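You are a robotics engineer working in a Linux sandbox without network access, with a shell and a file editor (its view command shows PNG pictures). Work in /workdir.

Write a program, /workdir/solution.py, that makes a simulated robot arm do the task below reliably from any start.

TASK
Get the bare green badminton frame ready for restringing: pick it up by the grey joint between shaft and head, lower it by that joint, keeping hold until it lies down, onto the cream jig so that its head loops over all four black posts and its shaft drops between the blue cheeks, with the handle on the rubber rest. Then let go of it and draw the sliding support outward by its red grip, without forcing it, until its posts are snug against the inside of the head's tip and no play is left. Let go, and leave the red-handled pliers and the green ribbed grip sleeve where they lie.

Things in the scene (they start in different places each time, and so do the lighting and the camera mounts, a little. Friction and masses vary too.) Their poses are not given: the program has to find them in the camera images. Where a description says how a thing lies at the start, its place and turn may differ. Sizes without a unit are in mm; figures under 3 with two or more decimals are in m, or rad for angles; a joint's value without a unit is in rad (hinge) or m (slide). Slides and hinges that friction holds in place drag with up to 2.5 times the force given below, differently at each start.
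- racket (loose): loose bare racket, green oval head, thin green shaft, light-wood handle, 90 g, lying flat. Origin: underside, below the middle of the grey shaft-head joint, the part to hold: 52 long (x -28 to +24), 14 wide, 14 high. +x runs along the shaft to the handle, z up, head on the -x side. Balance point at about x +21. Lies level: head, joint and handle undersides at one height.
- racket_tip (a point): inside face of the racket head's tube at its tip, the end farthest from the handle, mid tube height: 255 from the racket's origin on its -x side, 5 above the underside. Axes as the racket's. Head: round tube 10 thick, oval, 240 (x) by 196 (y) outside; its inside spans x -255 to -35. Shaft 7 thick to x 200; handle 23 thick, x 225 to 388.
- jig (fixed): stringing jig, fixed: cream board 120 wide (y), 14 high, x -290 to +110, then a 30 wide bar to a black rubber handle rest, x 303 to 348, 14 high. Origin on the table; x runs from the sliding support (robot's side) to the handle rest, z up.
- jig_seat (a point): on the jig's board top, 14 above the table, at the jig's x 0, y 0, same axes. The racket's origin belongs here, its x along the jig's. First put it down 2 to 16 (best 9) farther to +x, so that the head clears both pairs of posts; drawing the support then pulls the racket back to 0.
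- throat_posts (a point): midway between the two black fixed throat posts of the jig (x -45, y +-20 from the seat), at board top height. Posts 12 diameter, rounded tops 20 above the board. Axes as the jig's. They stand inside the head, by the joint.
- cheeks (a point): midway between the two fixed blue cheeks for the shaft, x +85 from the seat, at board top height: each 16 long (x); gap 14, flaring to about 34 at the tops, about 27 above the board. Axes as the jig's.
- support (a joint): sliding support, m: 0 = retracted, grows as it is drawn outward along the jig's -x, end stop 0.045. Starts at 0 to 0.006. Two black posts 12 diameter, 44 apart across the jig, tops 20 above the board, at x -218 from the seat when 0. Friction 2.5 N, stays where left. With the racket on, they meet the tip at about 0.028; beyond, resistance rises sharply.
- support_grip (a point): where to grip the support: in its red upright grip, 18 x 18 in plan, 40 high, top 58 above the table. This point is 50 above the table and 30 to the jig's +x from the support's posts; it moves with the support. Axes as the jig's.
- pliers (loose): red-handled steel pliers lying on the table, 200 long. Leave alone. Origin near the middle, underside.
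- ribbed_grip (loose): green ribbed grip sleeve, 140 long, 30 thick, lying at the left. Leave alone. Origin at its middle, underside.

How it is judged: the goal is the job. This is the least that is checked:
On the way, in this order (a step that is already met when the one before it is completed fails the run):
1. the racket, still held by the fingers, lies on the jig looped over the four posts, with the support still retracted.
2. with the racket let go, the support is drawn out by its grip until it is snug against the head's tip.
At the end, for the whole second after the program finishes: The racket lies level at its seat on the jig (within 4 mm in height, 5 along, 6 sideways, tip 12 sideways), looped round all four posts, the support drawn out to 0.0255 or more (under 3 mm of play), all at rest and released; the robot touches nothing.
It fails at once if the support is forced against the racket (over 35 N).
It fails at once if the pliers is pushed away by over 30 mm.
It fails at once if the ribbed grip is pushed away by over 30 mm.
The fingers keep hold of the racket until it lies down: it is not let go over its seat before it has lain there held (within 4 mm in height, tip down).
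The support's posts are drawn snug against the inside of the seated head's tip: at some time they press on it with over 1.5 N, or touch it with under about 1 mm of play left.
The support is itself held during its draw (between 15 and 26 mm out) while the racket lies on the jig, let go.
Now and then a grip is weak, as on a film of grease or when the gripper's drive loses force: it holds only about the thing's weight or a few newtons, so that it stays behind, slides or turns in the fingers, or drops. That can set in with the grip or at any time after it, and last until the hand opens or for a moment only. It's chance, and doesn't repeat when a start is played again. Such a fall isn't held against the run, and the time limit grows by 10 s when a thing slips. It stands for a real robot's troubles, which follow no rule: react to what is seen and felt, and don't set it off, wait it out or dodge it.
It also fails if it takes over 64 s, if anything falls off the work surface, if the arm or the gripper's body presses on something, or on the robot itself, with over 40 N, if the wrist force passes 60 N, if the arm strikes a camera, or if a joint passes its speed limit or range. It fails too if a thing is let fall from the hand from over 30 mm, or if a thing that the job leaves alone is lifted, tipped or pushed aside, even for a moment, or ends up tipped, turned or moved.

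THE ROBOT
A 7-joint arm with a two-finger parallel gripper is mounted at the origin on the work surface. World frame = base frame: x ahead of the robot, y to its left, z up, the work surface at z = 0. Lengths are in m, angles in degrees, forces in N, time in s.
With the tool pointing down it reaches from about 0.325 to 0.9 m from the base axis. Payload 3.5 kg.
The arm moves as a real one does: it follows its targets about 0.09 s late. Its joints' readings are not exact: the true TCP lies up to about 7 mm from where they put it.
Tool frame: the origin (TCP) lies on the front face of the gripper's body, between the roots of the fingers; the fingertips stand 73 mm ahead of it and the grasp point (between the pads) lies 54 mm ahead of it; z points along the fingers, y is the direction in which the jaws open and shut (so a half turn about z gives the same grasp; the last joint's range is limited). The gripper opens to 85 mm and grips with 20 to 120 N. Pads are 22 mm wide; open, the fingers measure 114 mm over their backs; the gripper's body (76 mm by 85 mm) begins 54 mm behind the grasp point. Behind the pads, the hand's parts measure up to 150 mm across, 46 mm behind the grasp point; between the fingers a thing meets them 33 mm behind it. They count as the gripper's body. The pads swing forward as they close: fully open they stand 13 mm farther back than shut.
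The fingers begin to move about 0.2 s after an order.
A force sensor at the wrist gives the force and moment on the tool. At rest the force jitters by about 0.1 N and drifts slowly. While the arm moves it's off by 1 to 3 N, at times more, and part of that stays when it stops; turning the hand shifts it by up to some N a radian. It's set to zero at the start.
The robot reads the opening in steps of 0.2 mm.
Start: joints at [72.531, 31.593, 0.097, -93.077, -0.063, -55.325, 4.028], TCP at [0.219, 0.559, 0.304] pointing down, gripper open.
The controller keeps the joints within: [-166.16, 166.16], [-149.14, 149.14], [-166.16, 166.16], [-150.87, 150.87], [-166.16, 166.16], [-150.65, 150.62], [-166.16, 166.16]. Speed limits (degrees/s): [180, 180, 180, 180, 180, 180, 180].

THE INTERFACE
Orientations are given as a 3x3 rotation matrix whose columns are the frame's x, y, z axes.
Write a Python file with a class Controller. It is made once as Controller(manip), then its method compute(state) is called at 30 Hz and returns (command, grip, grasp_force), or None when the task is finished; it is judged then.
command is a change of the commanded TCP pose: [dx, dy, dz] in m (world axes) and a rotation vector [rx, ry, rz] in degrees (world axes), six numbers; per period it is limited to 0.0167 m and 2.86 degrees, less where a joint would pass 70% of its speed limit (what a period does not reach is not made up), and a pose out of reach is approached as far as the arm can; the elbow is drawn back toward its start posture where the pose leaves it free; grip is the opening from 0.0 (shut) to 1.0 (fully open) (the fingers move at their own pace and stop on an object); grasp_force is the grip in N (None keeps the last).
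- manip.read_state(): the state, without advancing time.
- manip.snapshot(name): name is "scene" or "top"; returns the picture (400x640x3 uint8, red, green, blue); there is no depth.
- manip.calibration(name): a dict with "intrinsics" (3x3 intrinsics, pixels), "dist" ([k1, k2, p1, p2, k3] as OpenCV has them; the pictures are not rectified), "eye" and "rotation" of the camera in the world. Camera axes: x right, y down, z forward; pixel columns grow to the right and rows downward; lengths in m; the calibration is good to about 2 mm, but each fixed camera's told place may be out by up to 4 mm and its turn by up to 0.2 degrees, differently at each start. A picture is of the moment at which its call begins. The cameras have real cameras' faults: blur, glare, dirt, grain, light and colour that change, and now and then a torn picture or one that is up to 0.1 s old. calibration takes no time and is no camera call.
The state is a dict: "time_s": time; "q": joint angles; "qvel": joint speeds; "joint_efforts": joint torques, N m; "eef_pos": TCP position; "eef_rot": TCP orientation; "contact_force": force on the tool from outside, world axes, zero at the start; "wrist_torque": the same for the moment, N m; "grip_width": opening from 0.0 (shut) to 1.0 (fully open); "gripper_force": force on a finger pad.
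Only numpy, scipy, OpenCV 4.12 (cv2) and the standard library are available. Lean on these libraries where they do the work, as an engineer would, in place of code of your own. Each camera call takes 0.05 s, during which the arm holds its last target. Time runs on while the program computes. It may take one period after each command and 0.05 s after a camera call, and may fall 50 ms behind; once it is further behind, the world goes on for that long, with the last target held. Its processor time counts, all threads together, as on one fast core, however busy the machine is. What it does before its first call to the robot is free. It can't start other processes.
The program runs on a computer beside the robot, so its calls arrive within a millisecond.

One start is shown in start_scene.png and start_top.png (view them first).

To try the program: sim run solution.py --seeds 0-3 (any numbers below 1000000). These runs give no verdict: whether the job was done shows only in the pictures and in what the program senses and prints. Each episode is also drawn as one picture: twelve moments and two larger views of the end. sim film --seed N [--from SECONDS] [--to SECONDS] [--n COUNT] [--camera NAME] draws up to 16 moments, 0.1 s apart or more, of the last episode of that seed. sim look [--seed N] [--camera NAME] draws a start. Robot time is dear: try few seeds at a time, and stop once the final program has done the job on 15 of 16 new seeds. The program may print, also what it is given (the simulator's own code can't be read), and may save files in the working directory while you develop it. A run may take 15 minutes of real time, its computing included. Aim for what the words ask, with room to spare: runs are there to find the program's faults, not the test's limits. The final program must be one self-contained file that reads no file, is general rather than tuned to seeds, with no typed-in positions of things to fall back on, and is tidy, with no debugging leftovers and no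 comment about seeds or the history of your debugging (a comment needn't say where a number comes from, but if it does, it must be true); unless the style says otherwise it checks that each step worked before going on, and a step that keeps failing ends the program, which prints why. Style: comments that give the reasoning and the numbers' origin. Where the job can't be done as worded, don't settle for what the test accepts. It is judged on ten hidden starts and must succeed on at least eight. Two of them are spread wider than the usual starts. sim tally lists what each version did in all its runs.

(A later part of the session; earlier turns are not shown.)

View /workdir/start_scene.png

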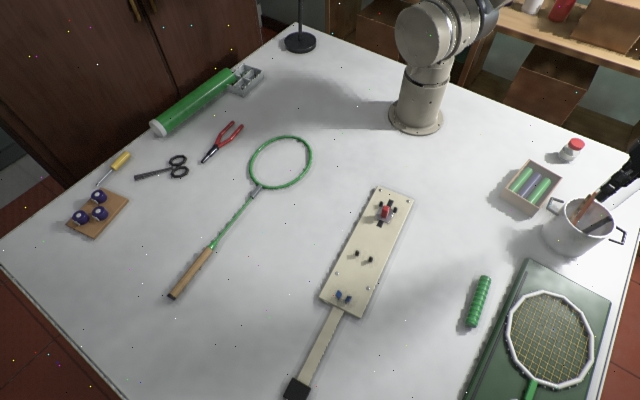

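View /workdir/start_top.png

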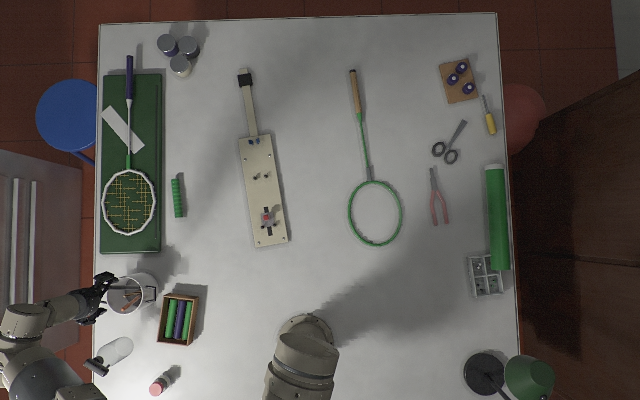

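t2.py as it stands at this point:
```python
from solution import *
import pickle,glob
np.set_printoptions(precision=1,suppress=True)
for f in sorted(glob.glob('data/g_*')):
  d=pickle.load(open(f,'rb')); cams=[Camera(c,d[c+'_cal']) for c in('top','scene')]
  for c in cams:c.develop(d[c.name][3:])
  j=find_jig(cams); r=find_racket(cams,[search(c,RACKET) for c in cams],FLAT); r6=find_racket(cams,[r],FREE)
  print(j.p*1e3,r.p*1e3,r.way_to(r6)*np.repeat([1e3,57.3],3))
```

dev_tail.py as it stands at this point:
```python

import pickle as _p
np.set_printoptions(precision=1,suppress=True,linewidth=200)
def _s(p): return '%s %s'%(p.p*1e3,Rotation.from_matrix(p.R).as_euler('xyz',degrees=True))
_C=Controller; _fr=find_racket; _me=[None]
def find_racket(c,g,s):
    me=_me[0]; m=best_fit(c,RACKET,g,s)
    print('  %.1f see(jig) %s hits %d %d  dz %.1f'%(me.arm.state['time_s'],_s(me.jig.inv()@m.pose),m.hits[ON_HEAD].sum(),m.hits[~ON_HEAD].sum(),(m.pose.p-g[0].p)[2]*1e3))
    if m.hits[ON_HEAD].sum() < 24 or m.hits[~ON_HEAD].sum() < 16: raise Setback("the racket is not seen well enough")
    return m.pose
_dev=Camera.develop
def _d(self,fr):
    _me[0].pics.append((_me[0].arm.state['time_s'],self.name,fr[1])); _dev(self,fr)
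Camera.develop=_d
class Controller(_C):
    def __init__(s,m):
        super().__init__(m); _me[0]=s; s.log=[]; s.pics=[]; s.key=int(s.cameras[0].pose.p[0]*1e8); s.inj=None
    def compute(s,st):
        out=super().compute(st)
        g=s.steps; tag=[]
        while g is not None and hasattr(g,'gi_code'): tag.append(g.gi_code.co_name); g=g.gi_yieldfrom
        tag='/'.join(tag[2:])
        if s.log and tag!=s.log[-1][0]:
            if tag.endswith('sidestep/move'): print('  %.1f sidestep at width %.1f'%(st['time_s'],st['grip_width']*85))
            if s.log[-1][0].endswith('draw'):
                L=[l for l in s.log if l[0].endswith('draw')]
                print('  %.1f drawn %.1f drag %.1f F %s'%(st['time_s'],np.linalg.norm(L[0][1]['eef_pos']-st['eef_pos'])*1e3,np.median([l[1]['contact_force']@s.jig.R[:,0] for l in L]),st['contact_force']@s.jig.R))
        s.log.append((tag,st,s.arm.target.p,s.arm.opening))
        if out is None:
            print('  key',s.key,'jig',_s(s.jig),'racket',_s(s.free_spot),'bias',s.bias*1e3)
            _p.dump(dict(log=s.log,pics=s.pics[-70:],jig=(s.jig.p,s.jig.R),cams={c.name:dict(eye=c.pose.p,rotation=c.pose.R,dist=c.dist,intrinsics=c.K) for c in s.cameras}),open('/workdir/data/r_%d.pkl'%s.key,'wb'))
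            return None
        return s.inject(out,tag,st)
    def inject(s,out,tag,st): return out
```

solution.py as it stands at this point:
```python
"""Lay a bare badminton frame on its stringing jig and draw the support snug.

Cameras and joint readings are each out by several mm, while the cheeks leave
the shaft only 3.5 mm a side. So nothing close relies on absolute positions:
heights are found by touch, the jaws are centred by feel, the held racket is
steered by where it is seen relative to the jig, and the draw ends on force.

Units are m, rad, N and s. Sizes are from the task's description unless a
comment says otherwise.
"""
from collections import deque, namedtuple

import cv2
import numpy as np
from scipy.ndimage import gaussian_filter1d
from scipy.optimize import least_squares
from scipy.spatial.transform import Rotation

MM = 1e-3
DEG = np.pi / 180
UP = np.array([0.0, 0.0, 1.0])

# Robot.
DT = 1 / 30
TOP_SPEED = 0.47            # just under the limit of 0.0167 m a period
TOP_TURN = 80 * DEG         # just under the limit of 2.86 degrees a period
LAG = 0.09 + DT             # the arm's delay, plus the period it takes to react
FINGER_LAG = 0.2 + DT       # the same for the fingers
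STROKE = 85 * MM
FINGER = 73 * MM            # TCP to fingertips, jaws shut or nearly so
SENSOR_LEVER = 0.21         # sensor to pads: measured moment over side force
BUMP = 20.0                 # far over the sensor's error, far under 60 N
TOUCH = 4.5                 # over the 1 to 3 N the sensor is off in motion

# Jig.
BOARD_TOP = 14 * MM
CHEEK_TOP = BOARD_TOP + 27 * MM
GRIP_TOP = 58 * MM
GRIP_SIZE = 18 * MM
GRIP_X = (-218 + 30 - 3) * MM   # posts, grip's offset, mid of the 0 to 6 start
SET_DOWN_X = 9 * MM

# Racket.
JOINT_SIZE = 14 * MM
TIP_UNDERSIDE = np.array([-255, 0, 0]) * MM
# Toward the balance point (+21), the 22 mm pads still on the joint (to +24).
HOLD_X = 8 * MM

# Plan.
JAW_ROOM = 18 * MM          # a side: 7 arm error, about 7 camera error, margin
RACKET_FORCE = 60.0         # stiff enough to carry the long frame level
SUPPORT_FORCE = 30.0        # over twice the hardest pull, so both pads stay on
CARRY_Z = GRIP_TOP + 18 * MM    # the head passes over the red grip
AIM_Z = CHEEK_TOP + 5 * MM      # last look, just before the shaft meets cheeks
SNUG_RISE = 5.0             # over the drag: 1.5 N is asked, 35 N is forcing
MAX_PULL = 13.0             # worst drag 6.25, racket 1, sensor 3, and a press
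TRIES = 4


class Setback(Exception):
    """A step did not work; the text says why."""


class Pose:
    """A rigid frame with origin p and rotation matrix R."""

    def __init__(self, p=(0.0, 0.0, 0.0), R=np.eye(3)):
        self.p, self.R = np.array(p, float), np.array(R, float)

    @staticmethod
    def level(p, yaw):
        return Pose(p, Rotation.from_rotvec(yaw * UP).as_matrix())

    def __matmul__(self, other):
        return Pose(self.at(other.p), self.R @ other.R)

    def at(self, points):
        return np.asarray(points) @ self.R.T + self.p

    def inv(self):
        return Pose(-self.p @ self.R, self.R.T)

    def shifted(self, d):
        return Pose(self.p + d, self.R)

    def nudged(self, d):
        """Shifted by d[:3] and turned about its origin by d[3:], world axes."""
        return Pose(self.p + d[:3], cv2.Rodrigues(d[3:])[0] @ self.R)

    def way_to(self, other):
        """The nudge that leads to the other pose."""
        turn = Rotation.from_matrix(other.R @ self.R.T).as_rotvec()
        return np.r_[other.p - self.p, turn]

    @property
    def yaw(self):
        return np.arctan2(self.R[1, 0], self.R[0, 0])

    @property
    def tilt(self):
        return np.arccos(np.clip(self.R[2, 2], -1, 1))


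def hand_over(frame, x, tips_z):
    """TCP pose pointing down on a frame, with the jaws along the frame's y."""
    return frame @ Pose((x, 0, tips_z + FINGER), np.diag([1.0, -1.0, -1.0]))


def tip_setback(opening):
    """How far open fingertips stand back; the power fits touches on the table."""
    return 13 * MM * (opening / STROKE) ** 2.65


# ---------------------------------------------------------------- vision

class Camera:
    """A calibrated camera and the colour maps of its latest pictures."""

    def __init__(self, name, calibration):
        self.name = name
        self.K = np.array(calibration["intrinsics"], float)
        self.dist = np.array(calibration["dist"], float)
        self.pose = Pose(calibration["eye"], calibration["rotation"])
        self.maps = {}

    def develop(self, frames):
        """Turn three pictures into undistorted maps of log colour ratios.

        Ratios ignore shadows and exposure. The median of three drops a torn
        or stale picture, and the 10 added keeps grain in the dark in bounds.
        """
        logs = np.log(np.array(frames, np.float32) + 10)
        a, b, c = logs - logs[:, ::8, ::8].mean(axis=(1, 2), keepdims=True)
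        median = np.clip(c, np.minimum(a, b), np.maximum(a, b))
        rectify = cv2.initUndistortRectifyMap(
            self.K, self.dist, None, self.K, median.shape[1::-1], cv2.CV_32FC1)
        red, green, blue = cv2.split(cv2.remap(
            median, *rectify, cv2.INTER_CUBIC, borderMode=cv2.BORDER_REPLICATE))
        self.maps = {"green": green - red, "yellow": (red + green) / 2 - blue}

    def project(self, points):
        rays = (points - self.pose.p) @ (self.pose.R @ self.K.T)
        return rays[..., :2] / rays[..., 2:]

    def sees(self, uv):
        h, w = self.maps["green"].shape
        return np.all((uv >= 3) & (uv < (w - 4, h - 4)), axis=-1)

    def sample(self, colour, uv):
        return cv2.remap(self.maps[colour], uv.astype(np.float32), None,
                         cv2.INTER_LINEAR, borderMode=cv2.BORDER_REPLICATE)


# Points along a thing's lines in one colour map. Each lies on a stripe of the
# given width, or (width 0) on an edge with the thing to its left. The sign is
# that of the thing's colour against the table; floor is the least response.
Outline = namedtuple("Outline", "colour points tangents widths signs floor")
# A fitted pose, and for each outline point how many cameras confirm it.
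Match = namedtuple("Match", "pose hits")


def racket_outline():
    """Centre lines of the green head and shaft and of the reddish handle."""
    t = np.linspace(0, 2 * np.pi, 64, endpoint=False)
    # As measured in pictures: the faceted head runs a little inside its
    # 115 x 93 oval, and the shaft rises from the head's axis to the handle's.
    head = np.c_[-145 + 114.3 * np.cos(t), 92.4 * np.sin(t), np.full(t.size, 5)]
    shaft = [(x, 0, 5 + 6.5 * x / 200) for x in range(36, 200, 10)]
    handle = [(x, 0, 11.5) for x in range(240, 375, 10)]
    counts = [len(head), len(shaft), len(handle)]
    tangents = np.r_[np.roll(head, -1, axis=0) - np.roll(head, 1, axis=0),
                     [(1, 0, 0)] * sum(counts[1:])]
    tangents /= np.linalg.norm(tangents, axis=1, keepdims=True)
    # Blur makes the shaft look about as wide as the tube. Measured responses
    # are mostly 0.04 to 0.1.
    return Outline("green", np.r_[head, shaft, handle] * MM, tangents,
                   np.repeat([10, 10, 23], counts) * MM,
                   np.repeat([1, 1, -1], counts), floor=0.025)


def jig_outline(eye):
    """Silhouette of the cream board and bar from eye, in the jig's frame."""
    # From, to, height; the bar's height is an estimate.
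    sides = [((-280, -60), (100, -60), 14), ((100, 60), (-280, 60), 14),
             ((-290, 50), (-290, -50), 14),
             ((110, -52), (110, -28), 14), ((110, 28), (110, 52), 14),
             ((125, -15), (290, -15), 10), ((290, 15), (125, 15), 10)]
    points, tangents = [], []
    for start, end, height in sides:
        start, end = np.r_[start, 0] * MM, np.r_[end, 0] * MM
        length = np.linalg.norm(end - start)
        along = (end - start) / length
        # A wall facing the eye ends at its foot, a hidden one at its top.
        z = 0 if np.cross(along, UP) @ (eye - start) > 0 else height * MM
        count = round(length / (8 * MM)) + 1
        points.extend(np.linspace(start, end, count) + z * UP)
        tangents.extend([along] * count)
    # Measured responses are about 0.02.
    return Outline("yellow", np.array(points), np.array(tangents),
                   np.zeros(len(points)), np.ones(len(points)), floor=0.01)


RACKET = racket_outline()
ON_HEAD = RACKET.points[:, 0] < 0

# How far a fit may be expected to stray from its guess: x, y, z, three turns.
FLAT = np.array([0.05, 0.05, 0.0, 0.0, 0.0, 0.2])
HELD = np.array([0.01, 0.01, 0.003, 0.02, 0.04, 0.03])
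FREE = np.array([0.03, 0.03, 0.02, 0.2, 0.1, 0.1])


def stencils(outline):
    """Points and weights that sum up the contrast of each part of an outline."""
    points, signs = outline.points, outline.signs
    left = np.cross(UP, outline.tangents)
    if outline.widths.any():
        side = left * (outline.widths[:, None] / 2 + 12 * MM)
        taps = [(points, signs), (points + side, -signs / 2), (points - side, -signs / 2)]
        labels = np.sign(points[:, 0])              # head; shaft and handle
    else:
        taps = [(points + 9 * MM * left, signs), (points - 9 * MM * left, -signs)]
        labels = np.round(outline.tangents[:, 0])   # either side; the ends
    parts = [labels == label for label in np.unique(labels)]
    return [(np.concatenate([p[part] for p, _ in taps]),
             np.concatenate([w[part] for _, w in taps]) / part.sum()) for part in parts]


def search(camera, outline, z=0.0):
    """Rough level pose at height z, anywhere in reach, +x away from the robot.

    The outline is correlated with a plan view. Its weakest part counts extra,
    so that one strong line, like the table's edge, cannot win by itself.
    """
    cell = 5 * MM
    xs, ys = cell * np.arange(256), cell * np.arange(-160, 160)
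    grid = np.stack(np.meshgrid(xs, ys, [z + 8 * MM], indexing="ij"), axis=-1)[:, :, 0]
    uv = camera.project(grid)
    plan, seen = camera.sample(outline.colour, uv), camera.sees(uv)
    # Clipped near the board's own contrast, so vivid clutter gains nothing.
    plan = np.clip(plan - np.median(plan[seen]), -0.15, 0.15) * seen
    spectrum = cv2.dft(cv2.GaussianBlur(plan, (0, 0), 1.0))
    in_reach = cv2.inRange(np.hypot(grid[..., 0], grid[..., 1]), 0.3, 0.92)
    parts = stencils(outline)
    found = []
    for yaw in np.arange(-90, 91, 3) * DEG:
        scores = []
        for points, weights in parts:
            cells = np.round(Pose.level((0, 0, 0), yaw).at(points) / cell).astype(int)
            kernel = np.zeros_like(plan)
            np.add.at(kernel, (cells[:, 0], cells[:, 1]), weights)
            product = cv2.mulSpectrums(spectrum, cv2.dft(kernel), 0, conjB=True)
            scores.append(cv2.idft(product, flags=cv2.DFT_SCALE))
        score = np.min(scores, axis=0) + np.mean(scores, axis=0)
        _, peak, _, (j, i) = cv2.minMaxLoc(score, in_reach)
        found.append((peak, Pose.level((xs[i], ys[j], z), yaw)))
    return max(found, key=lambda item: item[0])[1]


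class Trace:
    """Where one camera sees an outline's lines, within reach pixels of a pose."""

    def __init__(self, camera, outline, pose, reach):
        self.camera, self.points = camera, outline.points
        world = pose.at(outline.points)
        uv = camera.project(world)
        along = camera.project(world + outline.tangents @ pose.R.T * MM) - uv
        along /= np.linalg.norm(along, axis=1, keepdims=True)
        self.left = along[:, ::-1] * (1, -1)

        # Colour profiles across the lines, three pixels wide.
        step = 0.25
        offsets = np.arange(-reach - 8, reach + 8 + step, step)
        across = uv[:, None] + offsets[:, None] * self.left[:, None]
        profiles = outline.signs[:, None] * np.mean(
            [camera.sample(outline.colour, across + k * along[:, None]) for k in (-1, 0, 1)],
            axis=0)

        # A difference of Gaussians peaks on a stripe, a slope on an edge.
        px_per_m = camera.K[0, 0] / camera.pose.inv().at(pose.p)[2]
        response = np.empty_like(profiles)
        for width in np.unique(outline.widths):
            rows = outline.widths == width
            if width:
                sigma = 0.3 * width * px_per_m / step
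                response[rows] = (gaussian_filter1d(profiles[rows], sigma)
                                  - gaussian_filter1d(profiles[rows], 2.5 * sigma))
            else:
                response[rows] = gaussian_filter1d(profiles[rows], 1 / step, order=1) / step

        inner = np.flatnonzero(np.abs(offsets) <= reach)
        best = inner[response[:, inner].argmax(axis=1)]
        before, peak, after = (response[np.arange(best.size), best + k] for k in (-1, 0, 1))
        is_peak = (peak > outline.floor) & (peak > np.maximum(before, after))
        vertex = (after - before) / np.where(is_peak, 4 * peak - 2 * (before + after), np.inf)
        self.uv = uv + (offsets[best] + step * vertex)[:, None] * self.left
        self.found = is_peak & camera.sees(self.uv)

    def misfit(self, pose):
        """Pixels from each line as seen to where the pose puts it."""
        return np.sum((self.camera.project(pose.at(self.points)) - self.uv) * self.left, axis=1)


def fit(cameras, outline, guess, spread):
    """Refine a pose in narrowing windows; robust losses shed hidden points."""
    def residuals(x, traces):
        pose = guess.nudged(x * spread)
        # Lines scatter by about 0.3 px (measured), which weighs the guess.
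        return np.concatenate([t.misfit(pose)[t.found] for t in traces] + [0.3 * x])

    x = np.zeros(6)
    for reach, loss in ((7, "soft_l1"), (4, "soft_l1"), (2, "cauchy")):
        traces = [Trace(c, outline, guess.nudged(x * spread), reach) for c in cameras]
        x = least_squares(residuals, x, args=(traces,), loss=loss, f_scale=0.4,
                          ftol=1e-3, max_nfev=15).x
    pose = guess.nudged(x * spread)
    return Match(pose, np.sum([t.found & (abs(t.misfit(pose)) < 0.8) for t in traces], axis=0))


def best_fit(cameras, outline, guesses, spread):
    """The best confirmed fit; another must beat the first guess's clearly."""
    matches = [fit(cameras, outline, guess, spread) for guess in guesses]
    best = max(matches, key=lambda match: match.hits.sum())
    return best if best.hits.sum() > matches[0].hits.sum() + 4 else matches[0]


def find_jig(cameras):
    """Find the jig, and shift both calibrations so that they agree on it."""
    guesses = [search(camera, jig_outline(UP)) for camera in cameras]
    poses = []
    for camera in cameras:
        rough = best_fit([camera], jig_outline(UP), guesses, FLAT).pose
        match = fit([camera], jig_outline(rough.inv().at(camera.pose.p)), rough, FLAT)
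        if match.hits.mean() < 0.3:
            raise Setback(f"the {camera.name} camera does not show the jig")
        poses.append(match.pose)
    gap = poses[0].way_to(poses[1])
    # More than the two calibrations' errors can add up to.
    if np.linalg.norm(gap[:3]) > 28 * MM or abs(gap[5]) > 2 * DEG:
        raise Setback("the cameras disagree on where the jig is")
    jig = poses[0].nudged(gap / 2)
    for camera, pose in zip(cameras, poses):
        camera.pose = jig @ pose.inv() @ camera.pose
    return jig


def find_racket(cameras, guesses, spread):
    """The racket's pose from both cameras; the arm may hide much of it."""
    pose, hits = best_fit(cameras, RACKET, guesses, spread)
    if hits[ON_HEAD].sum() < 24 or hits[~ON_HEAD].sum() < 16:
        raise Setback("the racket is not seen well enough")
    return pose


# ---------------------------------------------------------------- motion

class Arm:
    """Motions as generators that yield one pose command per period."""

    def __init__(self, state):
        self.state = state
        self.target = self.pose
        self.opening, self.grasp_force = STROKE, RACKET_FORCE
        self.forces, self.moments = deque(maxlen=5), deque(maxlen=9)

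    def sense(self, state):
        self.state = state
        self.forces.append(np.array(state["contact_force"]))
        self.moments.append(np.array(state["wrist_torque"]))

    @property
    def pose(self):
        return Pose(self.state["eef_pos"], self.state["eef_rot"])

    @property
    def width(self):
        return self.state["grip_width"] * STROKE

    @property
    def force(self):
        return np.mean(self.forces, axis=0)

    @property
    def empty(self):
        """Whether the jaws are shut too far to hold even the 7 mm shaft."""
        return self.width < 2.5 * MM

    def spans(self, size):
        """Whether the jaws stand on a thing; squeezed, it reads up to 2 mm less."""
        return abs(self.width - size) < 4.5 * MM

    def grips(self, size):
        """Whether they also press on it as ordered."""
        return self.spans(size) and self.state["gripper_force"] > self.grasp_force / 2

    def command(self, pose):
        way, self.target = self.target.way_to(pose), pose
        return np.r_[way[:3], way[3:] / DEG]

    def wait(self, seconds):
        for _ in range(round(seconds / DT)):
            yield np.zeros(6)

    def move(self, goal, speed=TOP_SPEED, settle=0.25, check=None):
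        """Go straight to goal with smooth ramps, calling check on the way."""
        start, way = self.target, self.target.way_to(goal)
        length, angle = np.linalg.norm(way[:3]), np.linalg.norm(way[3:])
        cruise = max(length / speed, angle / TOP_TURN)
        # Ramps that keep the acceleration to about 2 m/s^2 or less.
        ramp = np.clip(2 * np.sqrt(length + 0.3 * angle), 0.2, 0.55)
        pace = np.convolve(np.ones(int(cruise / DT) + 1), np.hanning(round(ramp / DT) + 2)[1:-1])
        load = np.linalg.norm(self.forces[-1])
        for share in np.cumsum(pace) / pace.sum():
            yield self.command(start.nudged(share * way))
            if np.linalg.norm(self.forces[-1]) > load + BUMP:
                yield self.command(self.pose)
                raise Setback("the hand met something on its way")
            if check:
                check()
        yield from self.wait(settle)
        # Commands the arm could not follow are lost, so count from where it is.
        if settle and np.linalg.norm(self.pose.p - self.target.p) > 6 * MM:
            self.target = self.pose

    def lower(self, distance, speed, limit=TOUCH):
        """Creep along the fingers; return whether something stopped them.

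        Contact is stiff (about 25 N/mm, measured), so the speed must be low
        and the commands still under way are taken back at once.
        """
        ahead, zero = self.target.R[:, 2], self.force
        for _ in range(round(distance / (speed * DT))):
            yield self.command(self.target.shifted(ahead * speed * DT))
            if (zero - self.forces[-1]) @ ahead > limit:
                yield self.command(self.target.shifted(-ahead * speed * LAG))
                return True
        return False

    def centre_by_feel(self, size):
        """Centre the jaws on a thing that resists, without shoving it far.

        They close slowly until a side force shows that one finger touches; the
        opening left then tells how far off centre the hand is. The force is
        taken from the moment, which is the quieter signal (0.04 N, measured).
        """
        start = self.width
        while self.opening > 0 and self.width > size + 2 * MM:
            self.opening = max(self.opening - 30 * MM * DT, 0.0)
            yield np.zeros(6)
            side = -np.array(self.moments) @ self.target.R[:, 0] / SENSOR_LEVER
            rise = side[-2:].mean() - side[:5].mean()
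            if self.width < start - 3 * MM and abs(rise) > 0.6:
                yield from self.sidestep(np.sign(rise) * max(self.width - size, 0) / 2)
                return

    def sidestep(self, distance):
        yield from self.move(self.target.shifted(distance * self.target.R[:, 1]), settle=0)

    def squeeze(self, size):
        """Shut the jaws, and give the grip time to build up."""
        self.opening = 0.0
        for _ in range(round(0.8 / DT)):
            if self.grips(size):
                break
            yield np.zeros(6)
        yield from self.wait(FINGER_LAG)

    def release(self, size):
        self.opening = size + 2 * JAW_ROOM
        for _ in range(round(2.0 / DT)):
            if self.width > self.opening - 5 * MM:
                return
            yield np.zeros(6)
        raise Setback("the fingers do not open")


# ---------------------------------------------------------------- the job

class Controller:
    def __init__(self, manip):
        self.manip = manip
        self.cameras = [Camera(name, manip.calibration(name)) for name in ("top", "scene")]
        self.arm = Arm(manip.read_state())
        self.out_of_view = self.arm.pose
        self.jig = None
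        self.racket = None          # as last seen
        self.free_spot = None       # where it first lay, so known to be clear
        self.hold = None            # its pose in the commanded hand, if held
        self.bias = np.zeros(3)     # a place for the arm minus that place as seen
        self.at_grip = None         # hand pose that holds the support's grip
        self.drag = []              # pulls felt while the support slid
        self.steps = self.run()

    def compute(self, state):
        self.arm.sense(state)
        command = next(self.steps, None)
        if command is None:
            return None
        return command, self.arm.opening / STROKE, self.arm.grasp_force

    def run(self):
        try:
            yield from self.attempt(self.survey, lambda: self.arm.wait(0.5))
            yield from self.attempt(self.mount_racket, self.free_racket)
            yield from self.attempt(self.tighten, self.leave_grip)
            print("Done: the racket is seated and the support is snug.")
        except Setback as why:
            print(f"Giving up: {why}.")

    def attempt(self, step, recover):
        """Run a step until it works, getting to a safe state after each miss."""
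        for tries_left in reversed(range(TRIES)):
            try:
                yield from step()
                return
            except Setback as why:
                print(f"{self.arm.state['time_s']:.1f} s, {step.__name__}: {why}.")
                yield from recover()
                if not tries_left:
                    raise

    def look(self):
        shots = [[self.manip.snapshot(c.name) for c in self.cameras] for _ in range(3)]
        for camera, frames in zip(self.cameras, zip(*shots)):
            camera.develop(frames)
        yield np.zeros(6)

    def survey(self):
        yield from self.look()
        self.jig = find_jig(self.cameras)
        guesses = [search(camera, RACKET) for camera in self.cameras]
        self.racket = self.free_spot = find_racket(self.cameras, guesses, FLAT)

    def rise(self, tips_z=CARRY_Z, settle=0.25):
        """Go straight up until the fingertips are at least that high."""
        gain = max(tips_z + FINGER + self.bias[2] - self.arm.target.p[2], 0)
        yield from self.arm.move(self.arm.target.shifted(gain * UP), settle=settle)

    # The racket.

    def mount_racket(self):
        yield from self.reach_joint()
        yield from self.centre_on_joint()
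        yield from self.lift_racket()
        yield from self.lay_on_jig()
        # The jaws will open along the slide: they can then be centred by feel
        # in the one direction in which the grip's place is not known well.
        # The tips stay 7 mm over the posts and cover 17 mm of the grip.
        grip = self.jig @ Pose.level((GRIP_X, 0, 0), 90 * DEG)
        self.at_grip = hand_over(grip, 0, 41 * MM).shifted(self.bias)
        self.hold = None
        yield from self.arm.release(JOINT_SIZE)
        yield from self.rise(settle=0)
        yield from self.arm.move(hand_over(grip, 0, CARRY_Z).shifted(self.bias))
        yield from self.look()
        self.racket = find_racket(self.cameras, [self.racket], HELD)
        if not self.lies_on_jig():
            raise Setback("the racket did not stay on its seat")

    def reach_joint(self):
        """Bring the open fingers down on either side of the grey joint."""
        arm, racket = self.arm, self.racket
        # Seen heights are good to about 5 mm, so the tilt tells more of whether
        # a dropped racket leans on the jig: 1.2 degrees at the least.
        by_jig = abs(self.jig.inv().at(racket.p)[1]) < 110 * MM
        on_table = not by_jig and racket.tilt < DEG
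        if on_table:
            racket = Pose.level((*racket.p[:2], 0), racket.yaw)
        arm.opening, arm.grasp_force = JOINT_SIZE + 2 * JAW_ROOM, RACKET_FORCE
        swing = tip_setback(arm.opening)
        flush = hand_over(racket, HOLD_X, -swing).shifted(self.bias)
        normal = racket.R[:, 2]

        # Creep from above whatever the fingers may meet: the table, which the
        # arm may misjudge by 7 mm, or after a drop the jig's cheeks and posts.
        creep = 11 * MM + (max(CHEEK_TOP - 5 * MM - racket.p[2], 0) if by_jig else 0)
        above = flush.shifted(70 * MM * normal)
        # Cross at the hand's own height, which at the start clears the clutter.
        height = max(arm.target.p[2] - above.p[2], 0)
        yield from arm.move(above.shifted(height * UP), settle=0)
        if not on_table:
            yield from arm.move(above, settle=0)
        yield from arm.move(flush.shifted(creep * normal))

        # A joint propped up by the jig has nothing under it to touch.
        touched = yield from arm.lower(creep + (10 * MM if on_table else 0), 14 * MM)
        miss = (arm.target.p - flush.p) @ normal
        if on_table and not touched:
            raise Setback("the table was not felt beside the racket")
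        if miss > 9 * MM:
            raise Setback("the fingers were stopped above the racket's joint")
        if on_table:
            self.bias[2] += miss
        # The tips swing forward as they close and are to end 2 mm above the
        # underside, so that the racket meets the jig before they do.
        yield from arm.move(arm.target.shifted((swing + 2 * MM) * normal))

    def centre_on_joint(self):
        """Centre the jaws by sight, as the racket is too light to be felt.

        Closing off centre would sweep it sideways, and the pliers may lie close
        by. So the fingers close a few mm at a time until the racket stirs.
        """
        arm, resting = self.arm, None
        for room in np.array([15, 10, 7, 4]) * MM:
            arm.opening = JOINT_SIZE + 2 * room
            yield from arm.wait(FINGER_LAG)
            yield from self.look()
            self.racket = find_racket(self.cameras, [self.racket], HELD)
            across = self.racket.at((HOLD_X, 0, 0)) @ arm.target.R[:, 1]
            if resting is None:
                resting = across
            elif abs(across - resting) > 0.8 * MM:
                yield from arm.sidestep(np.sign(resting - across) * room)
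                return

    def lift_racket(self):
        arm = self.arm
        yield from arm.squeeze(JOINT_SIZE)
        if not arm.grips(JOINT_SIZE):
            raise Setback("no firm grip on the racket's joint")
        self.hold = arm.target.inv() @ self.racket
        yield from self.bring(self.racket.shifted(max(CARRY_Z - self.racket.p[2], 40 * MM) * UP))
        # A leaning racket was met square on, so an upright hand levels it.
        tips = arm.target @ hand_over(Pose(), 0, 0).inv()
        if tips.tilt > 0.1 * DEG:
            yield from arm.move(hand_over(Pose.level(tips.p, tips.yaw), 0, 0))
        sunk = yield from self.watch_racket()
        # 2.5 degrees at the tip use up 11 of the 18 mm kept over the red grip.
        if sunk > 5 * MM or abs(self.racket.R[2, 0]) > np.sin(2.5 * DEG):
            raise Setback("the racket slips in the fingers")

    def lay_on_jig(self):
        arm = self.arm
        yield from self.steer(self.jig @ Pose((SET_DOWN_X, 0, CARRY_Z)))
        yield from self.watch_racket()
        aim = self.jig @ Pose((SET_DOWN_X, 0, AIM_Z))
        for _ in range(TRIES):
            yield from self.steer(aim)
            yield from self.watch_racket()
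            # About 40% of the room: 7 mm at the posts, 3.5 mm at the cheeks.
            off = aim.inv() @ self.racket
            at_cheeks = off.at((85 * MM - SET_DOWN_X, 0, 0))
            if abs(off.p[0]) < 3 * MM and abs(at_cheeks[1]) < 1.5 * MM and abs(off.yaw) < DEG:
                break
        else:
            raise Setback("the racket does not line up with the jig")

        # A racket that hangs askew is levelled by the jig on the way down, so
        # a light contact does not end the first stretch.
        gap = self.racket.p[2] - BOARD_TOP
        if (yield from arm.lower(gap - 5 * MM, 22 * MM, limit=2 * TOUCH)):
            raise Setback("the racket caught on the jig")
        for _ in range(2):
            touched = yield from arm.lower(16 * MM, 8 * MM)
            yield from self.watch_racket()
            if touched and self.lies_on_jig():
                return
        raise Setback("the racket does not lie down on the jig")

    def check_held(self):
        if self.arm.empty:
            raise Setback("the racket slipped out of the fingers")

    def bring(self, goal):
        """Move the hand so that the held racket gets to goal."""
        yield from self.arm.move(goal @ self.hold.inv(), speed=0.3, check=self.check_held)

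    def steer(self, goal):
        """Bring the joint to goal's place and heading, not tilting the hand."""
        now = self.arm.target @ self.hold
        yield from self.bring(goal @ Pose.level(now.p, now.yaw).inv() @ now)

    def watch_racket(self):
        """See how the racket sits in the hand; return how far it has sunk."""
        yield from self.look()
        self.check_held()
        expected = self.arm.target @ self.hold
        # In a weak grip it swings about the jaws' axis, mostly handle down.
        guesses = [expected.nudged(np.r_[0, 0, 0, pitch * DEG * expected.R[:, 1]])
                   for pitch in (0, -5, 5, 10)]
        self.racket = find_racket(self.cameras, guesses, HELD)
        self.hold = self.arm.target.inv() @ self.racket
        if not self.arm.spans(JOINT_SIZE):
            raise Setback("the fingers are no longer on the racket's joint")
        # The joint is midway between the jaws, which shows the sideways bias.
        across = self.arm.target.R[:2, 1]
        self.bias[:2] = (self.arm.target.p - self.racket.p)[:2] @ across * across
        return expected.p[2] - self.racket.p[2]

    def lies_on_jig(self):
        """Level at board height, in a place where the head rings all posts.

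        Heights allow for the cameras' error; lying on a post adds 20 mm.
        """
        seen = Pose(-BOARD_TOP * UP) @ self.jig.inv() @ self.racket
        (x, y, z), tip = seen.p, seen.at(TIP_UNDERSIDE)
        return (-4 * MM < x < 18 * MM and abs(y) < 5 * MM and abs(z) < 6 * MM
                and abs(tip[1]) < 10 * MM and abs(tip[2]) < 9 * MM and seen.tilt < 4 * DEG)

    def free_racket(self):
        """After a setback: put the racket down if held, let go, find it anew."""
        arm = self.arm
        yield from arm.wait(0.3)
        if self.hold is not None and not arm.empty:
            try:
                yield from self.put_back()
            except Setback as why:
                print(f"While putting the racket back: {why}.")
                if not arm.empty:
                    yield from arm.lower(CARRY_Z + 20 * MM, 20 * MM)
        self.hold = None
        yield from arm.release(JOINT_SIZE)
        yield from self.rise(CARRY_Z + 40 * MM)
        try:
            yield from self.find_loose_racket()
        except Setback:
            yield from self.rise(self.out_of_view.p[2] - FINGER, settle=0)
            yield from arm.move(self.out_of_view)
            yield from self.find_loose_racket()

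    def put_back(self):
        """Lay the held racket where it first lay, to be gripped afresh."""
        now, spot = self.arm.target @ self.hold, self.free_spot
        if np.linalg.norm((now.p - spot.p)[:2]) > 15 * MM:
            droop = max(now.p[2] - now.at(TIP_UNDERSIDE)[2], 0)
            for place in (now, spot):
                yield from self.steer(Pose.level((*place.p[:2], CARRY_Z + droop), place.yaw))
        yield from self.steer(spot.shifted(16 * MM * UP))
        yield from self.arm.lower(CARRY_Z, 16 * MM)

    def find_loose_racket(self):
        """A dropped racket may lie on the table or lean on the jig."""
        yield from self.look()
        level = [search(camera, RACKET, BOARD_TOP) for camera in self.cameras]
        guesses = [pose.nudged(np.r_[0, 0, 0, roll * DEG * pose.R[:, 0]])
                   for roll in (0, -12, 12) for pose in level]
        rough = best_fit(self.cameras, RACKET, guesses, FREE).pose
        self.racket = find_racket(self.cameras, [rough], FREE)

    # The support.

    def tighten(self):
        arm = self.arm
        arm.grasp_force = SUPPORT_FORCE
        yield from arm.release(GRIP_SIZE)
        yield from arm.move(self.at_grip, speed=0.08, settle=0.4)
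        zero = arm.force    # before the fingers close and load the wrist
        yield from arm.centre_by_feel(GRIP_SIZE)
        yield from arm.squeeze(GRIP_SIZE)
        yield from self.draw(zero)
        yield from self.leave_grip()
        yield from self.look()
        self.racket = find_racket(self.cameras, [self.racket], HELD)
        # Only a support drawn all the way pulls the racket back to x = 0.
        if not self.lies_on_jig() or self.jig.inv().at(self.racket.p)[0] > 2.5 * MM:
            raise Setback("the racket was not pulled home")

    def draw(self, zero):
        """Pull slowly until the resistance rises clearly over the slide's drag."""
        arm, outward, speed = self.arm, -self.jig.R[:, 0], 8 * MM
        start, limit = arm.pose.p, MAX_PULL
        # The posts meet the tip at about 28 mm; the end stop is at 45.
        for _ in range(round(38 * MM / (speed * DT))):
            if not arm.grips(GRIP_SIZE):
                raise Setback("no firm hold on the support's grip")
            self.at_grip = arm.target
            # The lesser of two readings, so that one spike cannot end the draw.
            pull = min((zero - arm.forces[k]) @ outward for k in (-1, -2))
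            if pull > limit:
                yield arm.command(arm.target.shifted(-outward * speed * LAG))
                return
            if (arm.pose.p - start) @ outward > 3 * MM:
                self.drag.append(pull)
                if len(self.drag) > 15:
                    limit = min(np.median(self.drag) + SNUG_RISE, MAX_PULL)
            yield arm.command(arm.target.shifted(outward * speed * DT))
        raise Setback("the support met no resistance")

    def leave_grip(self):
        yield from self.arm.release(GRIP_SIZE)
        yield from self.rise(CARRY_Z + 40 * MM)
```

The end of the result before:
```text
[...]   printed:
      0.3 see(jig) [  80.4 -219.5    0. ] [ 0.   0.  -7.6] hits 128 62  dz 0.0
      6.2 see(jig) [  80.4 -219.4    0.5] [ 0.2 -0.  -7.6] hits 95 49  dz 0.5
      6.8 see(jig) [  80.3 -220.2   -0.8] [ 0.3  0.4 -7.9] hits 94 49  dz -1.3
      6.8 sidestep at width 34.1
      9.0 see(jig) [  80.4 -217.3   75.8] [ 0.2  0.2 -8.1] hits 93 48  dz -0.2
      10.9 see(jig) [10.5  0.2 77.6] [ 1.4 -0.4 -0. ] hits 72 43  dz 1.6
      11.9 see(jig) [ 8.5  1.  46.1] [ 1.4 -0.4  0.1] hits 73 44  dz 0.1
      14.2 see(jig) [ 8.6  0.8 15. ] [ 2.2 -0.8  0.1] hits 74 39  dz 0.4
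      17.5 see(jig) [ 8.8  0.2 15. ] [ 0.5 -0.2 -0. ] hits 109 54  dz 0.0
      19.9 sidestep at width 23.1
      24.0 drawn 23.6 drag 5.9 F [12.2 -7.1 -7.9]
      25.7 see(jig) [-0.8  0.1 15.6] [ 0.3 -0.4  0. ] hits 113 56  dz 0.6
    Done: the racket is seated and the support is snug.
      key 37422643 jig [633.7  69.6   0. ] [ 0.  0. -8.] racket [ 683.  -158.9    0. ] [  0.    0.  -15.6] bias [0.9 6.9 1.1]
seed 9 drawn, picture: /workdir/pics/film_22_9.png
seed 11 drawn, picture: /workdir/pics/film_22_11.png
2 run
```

```bash
cd /workdir; cat > ed.py <<'E'
s=open('solution.py').read()
def rep(a,b):
    global s
    assert s.count(a)==1,a
    s=s.replace(a,b)
def between(a,b,new):
    global s
    i=s.index(a); j=s.index(b,i); s=s[:i]+new+s[j:]
def save(): open('solution.py','w').write(s)
E
python3 - <<'E'
from ed import *
between("        arm, resting = self.arm, None","    def lift_racket",'''        arm = self.arm
        yield from self.look()
        self.racket = find_racket(self.cameras, [self.racket], HELD)
        for room in np.array([10, 7, 4]) * MM:
            before = self.racket.p
            arm.opening = JOINT_SIZE + 2 * room
            yield from arm.wait(FINGER_LAG + 0.1)
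            yield from self.look()
            self.racket = find_racket(self.cameras, [self.racket], FLAT)
            stir = (self.racket.p - before) @ arm.target.R[:, 1]
            if abs(stir) > 1 * MM:
                yield from arm.sidestep(-np.sign(stir) * room)

''')
rep('''So the fingers close a few mm at a time until the racket stirs.''','''So the fingers close a few mm at a time; if the racket stirs, it is
        at one finger, and the hand steps over by the room that is left.''')
rep('''# ---------------------------------------------------------------- motion''','''def refine_calibration(camera, jig, racket):
    """Nudge a camera, within its stated error, to see both things where found.

    With both cameras treated so, heights are right all along the racket's way.
    """
    told = camera.pose
    spread = np.repeat([4 * MM, 0.2 * DEG], 3)
    things = [(jig_outline(jig.inv().at(told.p)), jig), (RACKET, racket)]
    traces = [(Trace(camera, outline, pose, 3), pose) for outline, pose in things]

    def residuals(x):
        camera.pose = told.nudged(x * spread)
        return np.concatenate([t.misfit(pose)[t.found] for t, pose in traces] + [SCATTER * x])

    x = least_squares(residuals, np.zeros(6), loss="soft_l1", f_scale=0.4).x
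    camera.pose = told.nudged(x * spread)


# ---------------------------------------------------------------- motion''')
rep("        # Lines scatter by about 0.3 px (measured), which weighs the guess.\n","")
rep("[0.3 * x]","[SCATTER * x]")
rep("0.2, 0.1, 0.1])\n","0.2, 0.1, 0.1])\nSCATTER = 0.3   # pixels by which traced lines scatter, measured\n")
rep('''guesses, FLAT)

    def rise''','''guesses, FLAT)
        for camera in self.cameras:
            refine_calibration(camera, self.jig, self.racket)

    def rise''')
rep("good to about 5 mm","good to a few mm")
save()
E
sed -i 's/; r6=find/; [refine_calibration(c,j,r) for c in cams]; r6=find/' t2.py; python3 t2.py
cat > inj_tail.py <<'E'

# test only: loosen the grip at chosen moments
PLAN={38224508:('carry',.20,24,None),36632373:('carry',.09,24,None),37583722:('carry',.035,24,None),39015116:('carry',.25,14.15,None),
      36846172:('lift',0,14.3,None),37705487:('draw',0,18.6,None),40481351:('carry',.003,24,None),36592183:('carry',.14,24,None),39664567:('carry',.06,24,None),40290127:('carry',.018,24,None)}
def _inj(s,out,tag,st):
    kind,d,w,_=PLAN[s.key]
    if s.inj is None:
        y=abs(s.jig.inv().at(st['eef_pos']-s.bias)[1]) if s.jig else 1
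        if (kind=='carry' and 'lay_on' in tag and y<d) or (kind=='lift' and 'lift_racket/squeeze/wait' in tag and len([l for l in s.log if 'squeeze/wait' in l[0]])>4) or (kind=='draw' and len(s.drag)>35):
            s.inj=True; print('  INJECT',kind,d,w,st['time_s'])
    if s.inj and out[1]>.3: s.inj=False
    if s.inj and w>20:
        s.n=getattr(s,'n',0)+1
        if s.n>8: s.inj=False
    return (out[0],w/85,out[2]) if s.inj else out
Controller.inject=_inj
E
sed -i 's/s.key=int(s.cameras\[0\].pose.p\[0\]\*1e8)/s.key=int(abs(s.cameras[0].pose.p[0])*1e8)/' dev_tail.py
cat solution.py dev_tail.py inj_tail.py > inj.py; sim run inj.py --seeds 0-5
```

```text
[630.2 224.3   0. ] [ 605.7 -228.2    0. ] [-0.  -0.3 -0.5  0.1  0.1  0. ]
[647.6 101.4   0. ] [ 604.5 -289.3    0. ] [ 0.2 -0.   0.3  0.7 -0.1 -0.1]
[618.7 265.2   0. ] [ 652.2 -168.9    0. ] [ 0.  -0.2 -0.3 -0.   0.1 -0. ]
[629.1 278.3   0. ] [ 684.9 -205.     0. ] [ 0.2 -0.3 -0.3  0.4  0.1  0. ]
[633.6  69.7   0. ] [ 683.  -158.9    0. ] [ 0.1 -0.1  0.1  0.2  0.1 -0. ]
[599.7 208.6   0. ] [ 673.1 -214.9    0. ] [-0.1 -0.2 -0.5  0.1  0.2  0. ]
[629.8 146.3   0. ] [ 665.3 -153.6    0. ] [ 0.2 -0.3 -0.5  0.2  0.2 -0.1]
[571.9 271.9   0. ] [ 655.1 -264.7    0. ] [ 0.1 -0.1 -0.1  0.2  0.1 -0. ]
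[576.9 191.3   0. ] [ 664.  -162.8    0. ] [-0.  -0.2 -0.4 -0.1  0.1 -0. ]
[550.8 301.7   0. ] [ 560.2 -359.2    0. ] [ 0.3 -0.3 -0.3  0.6  0.1 -0. ]
[627.6 195.2   0. ] [ 634.  -268.3    0. ] [ 0.  -0.1  0.  -0.   0.2 -0. ]
[642.4 232.1   0. ] [ 608.7 -292.1    0. ] [-0.1 -0.1 -0.1 -0.   0.1 -0. ]
[628.8 141.1   0. ] [ 542.3 -327.3    0. ] [-0.1 -0.1 -0.2  0.2  0.1 -0. ]
[571.1 255.5   0. ] [ 642.1 -194.6    0. ] [ 0.1 -0.3 -0.4 -0.1  0.3 -0.1]
[669.5 119.3   0. ] [ 582.9 -264.2    0. ] [-0.3 -0.4 -0.4  0.4  0.1  0. ]
[637.9 150.8   0. ] [ 629.6 -256.6    0. ] [-0.  -0.1 -0.2  0.2  0.   0. ]
seed 0: ran (41.49 s, 0.56 s of it while the program computed)
  peaks (forces smoothed over 0.04 s; joint_speed as a share of its limit): {'wrist_N': 13.15, 'joint_speed': 0.3}
  printed:
      0.3 see(jig) [ 137.9 -337.6    0. ] [0. 0. 9.] hits 128 62  dz 0.0
      6.0 see(jig) [ 137.8 -337.9   -1. ] [0.1 0.2 9. ] hits 84 51  dz -1.0
      6.6 see(jig) [ 137.8 -337.9   -1. ] [0.1 0.2 9. ] hits 82 50  dz 0.0
      7.3 see(jig) [ 137.8 -338.    -1. ] [0.1 0.2 9. ] hits 82 50  dz 0.0
      8.0 see(jig) [ 138.2 -341.    -1. ] [0.1 0.2 9.1] hits 82 54  dz 0.0
      8.0 sidestep at width 22.0
      10.1 see(jig) [ 138.3 -341.    75.3] [-0.1  0.3  8.6] hits 82 51  dz -0.7
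      INJECT carry 0.2 24 10.9083
    11.5 s, mount_racket: the racket slipped out of the fingers.
      13.4 see(jig) [  52.9 -107.6    7.1] [6.4 1.4 5.2] hits 95 60  dz 0.0
      19.1 see(jig) [  52.6 -107.7    7. ] [6.1 1.1 5.2] hits 57 49  dz -0.2
      19.8 see(jig) [  52.7 -107.6    7. ] [6.1 1.1 5.2] hits 59 49  dz 0.0
      20.4 see(jig) [  52.7 -107.6    7. ] [6.1 1.1 5.2] hits 56 49  dz 0.0
      21.1 see(jig) [  52.7 -107.6    7. ] [6.1 1.1 5.2] hits 57 48  dz 0.0
      23.7 see(jig) [  53.2 -107.4   76.5] [-0.2 -0.2  4.6] hits 65 57  dz -0.2
      25.2 see(jig) [11.2  1.4 76.7] [ 0.  -0.1  0. ] hits 73 59  dz 0.7
      26.3 see(jig) [ 8.5  1.1 46.4] [ 0.8 -0.4  0. ] hits 78 56  dz 0.4
      28.5 see(jig) [ 8.3  1.2 14.8] [1.1 0.3 0.1] hits 77 58  dz -0.7
      31.7 see(jig) [ 8.6  1.2 15.2] [0.6 0.2 0.1] hits 110 61  dz 0.4
      34.1 sidestep at width 24.2
      38.5 drawn 26.5 drag 4.3 F [10.9 -6.5 -1.3]
      40.2 see(jig) [-0.3  0.5 15.3] [0.6 0.2 0.4] hits 117 58  dz 0.1
    Done: the racket is seated and the support is snug.
      key 38224508 jig [577.1 191.4   0. ] [ 0.   0.  -8.4] racket [ 664.  -162.8    0. ] [0.  0.  0.6] bias [0.6 4.5 1.1]
seed 1: ran (49.41 s, 0.71 s of it while the program computed)
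  peaks (forces smoothed over 0.04 s; joint_speed as a share of its limit): {'wrist_N': 13.77, 'joint_speed': 0.36}
  printed:
      0.3 see(jig) [-113.2 -376.4    0. ] [  0.    0.  -36.3] hits 128 62  dz 0.0
      6.2 see(jig) [-113.4 -376.7   -0.2] [  0.6   0.3 -36.4] hits 82 51  dz -0.2
      6.9 see(jig) [-113.3 -376.6   -0.2] [  0.6   0.3 -36.4] hits 87 50  dz 0.0
      7.6 see(jig) [-113.4 -376.7   -0.2] [  0.6   0.3 -36.4] hits 87 51  dz 0.0
      8.2 see(jig) [-114.8 -378.7   -0.2] [  0.6   0.3 -36.4] hits 86 52  dz 0.0
      8.2 sidestep at width 22.0
      10.3 see(jig) [-114.6 -377.6   75.2] [  0.3   0.1 -36.6] hits 76 43  dz -0.8
      INJECT carry 0.09 24 11.7083
    12.8 s, mount_racket: the racket slipped out of the fingers.
      14.7 see(jig) [ 9.3  2.3 17. ] [-0.8  0.2 -2.9] hits 86 49  dz 0.0
      19.3 see(jig) [ 9.1  2.2 17. ] [-1.   0.8 -2.9] hits 69 50  dz -0.1
      20.0 see(jig) [ 9.1  2.2 17. ] [-1.   0.8 -2.9] hits 70 50  dz 0.0
      20.6 see(jig) [ 9.2  2.2 17. ] [-1.   0.8 -2.9] hits 70 50  dz 0.0
      21.3 see(jig) [ 9.2  2.2 17. ] [-1.   0.8 -2.9] hits 71 50  dz 0.0
    21.8 s, mount_racket: no firm grip on the racket's joint.
      23.9 see(jig) [ 9.3  2.1 17.4] [-1.3  0.5 -3.4] hits 85 50  dz 0.0
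      28.3 see(jig) [ 9.3  2.1 17.1] [-1.   0.7 -3.4] hits 70 51  dz -0.3
      29.0 see(jig) [ 9.4  2.1 17.1] [-1.   0.7 -3.4] hits 71 51  dz 0.0
      29.6 see(jig) [ 9.4  2.1 17.1] [-1.   0.7 -3.4] hits 72 51  dz 0.0
      30.3 see(jig) [ 9.4  2.1 17.1] [-1.   0.7 -3.4] hits 72 51  dz 0.0
      32.6 see(jig) [ 9.4  1.8 74.8] [ 0.8  0.5 -3.9] hits 67 50  dz -1.0
      33.5 see(jig) [ 9.4  0.6 75.4] [ 2.6 -0.2  0.1] hits 66 47  dz -0.6
      34.5 see(jig) [ 8.8  0.  45.6] [ 2.9 -0.4 -0.1] hits 67 47  dz -0.4
      36.7 see(jig) [ 8.4  0.  15.3] [ 2.2  0.3 -0.1] hits 69 47  dz 0.1
      40.0 see(jig) [ 8.  -0.  16.8] [ 0.2 -0.4 -0.1] hits 114 56  dz 1.5
      46.4 drawn 25.2 drag 4.0 F [9.9 0.8 5.2]
      48.1 see(jig) [ 0.3  0.1 17. ] [ 0.1 -0.5 -0.1] hits 118 57  dz 0.3
    Done: the racket is seated and the support is snug.
      key 36632373 jig [647.6 101.4   0. ] [ 0.   0.  10.5] racket [ 604.5 -289.3    0. ] [  0.    0.  -25.8] bias [-0.9  4.5  0.1]
seed 2: ran (39.92 s, 0.48 s of it while the program computed)
  peaks (forces smoothed over 0.04 s; joint_speed as a share of its limit): {'wrist_N': 12.14, 'joint_speed': 0.32}
  printed:
      0.3 see(jig) [  71.2 -293.5    0. ] [0.  0.  5.3] hits 127 60  dz 0.0
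      5.9 see(jig) [  71.6 -293.9   -0.7] [0.2 0.3 5.1] hits 80 55  dz -0.7
      6.6 see(jig) [  71.5 -293.9   -0.7] [0.2 0.3 5.1] hits 80 54  dz 0.0
      7.2 see(jig) [  71.5 -293.8   -0.7] [0.2 0.3 5.1] hits 80 53  dz 0.0
      7.9 see(jig) [  71.5 -294.1   -0.7] [0.2 0.3 5.1] hits 79 56  dz 0.0
      9.8 see(jig) [  71.8 -297.8   75.7] [-0.   0.2  4.9] hits 79 51  dz -0.3
      INJECT carry 0.035 24 11.0583
    11.9 s, mount_racket: the racket slipped out of the fingers.
      13.8 see(jig) [11.6  2.  14. ] [0.6 0.  0. ] hits 98 52  dz 0.0
      18.6 see(jig) [11.4  2.1 14.8] [ 0.4  0.4 -0. ] hits 61 54  dz 0.8
      19.2 see(jig) [11.4  2.2 14.8] [ 0.4  0.4 -0. ] hits 60 54  dz 0.0
      19.9 see(jig) [11.3  2.2 14.8] [ 0.4  0.4 -0. ] hits 62 52  dz 0.0
      20.6 see(jig) [11.4  2.1 14.8] [ 0.4  0.4 -0. ] hits 61 55  dz 0.0
      22.9 see(jig) [11.3  2.5 76.2] [-2.5  0.3 -0.3] hits 63 58  dz 0.2
      23.6 see(jig) [ 9.2 -0.1 76.5] [-2.5  0.3 -0. ] hits 65 60  dz 0.5
      24.7 see(jig) [ 9.  -0.1 46.5] [-2.6  0.6 -0. ] hits 64 57  dz 0.5
      26.8 see(jig) [ 9.1  0.3 14.7] [-1.1  0.6 -0. ] hits 62 55  dz -1.4
      30.0 see(jig) [ 9.2  0.6 13.7] [0.  0.1 0. ] hits 112 56  dz -1.0
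      32.4 sidestep at width 25.2
      36.9 drawn 28.2 drag 4.2 F [10.7 -6.   1.9]
      38.6 see(jig) [-1.  -0.1 13.7] [0.4 0.1 0.3] hits 116 59  dz 0.0
    Done: the racket is seated and the support is snug.
      key 37583722 jig [630.  146.2   0. ] [ 0.   0.  -6.9] racket [ 665.3 -153.7    0. ] [ 0.   0.  -1.7] bias [0.4 3.7 1.1]
seed 3: ran (47.09 s, 0.59 s of it while the program computed)
  peaks (forces smoothed over 0.04 s; joint_speed as a share of its limit): {'wrist_N': 14.13, 'joint_speed': 0.33}
  printed:
      0.3 see(jig) [ -18.7 -463.2    0. ] [  0.    0.  -35.8] hits 128 62  dz 0.0
      6.1 see(jig) [ -19.5 -463.7   -1.1] [ -0.3  -0.1 -35.6] hits 75 49  dz -1.1
      6.8 see(jig) [ -19.5 -463.7   -1.1] [ -0.3  -0.1 -35.6] hits 71 49  dz 0.0
      7.4 see(jig) [ -19.5 -463.6   -1.1] [ -0.3  -0.1 -35.6] hits 71 49  dz 0.0
      8.1 see(jig) [ -20.8 -465.6   -1.1] [ -0.3  -0.1 -35.6] hits 70 49  dz 0.0
      8.1 sidestep at width 22.0
      10.2 see(jig) [ -20.3 -464.7   75.8] [ -0.2   0.4 -36.2] hits 74 47  dz -0.2
      INJECT carry 0.25 14.15 11.3083
      12.9 see(jig) [ 11.7 -17.2  75.9] [-0.3 -0.2  6.1] hits 4 2  dz -0.1
    12.9 s, mount_racket: the racket is not seen well enough.
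      20.2 see(jig) [   1.5 -132.5    6. ] [ 5.8  1.1 -9.8] hits 95 62  dz -0.0
      24.6 see(jig) [   1.1 -132.6    5.4] [ 5.8  1.1 -9.8] hits 63 50  dz -0.6
      25.3 see(jig) [   1.1 -132.6    5.4] [ 5.8  1.1 -9.8] hits 63 50  dz 0.0
      25.9 see(jig) [   1.2 -132.6    5.4] [ 5.8  1.1 -9.8] hits 64 50  dz 0.0
      26.6 see(jig) [   1.2 -132.6    5.4] [ 5.8  1.1 -9.8] hits 64 50  dz 0.0
      29.2 see(jig) [   1.4 -134.8   76.3] [ -0.4   0.1 -10.2] hits 72 56  dz -0.1
      30.8 see(jig) [ 9.  -0.6 76.8] [-0.3  0.   0. ] hits 80 51  dz 0.8
      31.9 see(jig) [ 8.9  0.6 46.6] [-0.3 -0.1  0. ] hits 83 52  dz 0.6
      34.1 see(jig) [ 8.7  0.9 14.2] [ 0.5 -0.1  0. ] hits 83 51  dz -0.7
      37.4 see(jig) [ 8.7  0.8 14.6] [ 0.3 -0.4  0. ] hits 116 56  dz 0.4
      39.6 sidestep at width 29.1
      44.1 drawn 25.0 drag 5.7 F [11.5 -5.6 -3.5]
      45.8 see(jig) [-0.7  0.2 14.8] [ 0.1 -0.3  0.2] hits 116 56  dz 0.2
    Done: the racket is seated and the support is snug.
      key 39015116 jig [627.5 195.2   0. ] [0.  0.  3.1] racket [ 634.  -268.3    0. ] [  0.    0.  -32.6] bias [-0.4  7.3  1.1]
seed 4: ran (43.21 s, 0.54 s of it while the program computed)
  peaks (forces smoothed over 0.04 s; joint_speed as a share of its limit): {'wrist_N': 11.82, 'joint_speed': 0.31}
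  printed:
      0.3 see(jig) [  86.3 -426.8    0. ] [0.  0.  6.9] hits 128 62  dz 0.0
      5.9 see(jig) [  86.4 -427.    -0.5] [0.2 0.2 6.9] hits 84 54  dz -0.5
      6.6 see(jig) [  86.4 -427.    -0.5] [0.2 0.2 6.9] hits 83 54  dz 0.0
      7.2 see(jig) [  86.4 -427.    -0.5] [0.2 0.2 6.9] hits 83 54  dz 0.0
      7.9 see(jig) [  86.8 -430.4   -0.5] [0.2 0.2 7. ] hits 84 54  dz 0.0
      7.9 sidestep at width 22.0
      INJECT lift 0 14.3 8.5417
      10.0 see(jig) [  86.8 -429.7   -0.6] [0.1 0.3 6.6] hits 97 50  dz -76.6
    10.0 s, mount_racket: the racket slips in the fingers.
      17.5 see(jig) [  86.7 -429.8   -0.7] [0.1 0.3 6.5] hits 97 49  dz -0.0
      20.6 see(jig) [  86.8 -429.6   -0.6] [0.2 0.3 6.6] hits 79 53  dz 0.1
      21.2 see(jig) [  86.8 -429.6   -0.6] [0.2 0.3 6.6] hits 79 52  dz 0.0
      21.9 see(jig) [  86.8 -429.7   -0.6] [0.2 0.3 6.6] hits 79 52  dz 0.0
      22.6 see(jig) [  86.8 -429.6   -0.6] [0.2 0.3 6.6] hits 79 52  dz 0.0
      24.5 see(jig) [  86.5 -430.1   74.9] [-0.1  0.4  6.1] hits 84 51  dz -1.1
      27.0 see(jig) [14.6  1.3 76.6] [ 1.1 -0.1 -0.1] hits 78 54  dz 0.6
      28.1 see(jig) [ 8.9  1.3 46.9] [ 1.1 -0.1  0.1] hits 82 54  dz 0.9
      30.5 see(jig) [ 9.   0.9 13.6] [1.5 0.  0.1] hits 79 52  dz -0.3
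      33.8 see(jig) [ 9.   0.8 14.1] [0.8 0.1 0.1] hits 113 53  dz 0.5
      36.2 sidestep at width 24.2
      40.2 drawn 24.7 drag 4.0 F [11.1 -4.5  2.6]
      41.9 see(jig) [-0.5  0.3 14.1] [0.6 0.2 0.2] hits 117 54  dz 0.1
    Done: the racket is seated and the support is snug.
      key 36846172 jig [618.6 265.2   0. ] [ 0.  0. -7.] racket [ 652.3 -168.9    0. ] [ 0.   0.  -0.1] bias [0.6 5.1 1.2]
seed 5: ran (35.31 s, 0.41 s of it while the program computed)
  peaks (forces smoothed over 0.04 s; joint_speed as a share of its limit): {'wrist_N': 13.33, 'joint_speed': 0.31}
  printed:
      0.3 see(jig) [ 109.8 -531.8    0. ] [  0.    0.  -10.8] hits 128 60  dz 0.0
      6.1 see(jig) [ 110.1 -531.8    0. ] [  0.1   0.2 -10.8] hits 89 48  dz 0.0
      6.8 see(jig) [ 110.  -531.9    0. ] [  0.1   0.2 -10.8] hits 88 48  dz 0.0
      7.5 see(jig) [ 109.6 -534.2    0. ] [  0.1   0.2 -10.8] hits 84 48  dz 0.0
      7.5 sidestep at width 28.0
      8.3 see(jig) [ 109.6 -534.2    0. ] [  0.1   0.2 -10.8] hits 86 47  dz 0.0
      10.2 see(jig) [ 109.1 -534.3   74.4] [ -0.2   0.4 -11.2] hits 88 47  dz -1.6
      13.2 see(jig) [13.4  2.1 76.4] [0.7 0.6 0.1] hits 90 54  dz 0.4
      14.3 see(jig) [ 8.8  0.4 46.9] [ 0.7  0.3 -0. ] hits 91 54  dz 0.9
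      16.7 see(jig) [ 8.8 -0.  15.6] [-0.   0.1 -0.1] hits 90 52  dz 1.7
      19.9 see(jig) [ 9.   0.  16.2] [ 0.3 -0.2 -0.1] hits 114 53  dz 0.6
      22.5 sidestep at width 19.1
      INJECT draw 0 18.6 24.875
    25.1 s, tighten: no firm hold on the support's grip.
      25.1 drawn 14.5 drag 5.5 F [ 5.6 -3.  -4.2]
      29.6 sidestep at width 21.2
      32.3 drawn 28.6 drag 5.7 F [12.5 -4.7  2.2]
      34.0 see(jig) [ 0.1 -0.4 16.4] [ 0.2 -0.2 -0. ] hits 118 55  dz 0.2
    Done: the racket is seated and the support is snug.
      key 37705487 jig [571.8 271.9   0. ] [ 0.   0.  -2.8] racket [ 655.1 -264.7    0. ] [  0.    0.  -13.6] bias [0.3 7.5 1.1]
seed 0 drawn, picture: /workdir/pics/film_28_0.png
seed 1 drawn, picture: /workdir/pics/film_28_1.png
seed 2 drawn, picture: /workdir/pics/film_28_2.png
seed 3 drawn, picture: /workdir/pics/film_28_3.png
seed 4 drawn, picture: /workdir/pics/film_28_4.png
seed 5 drawn, picture: /workdir/pics/film_28_5.png
6 run
```

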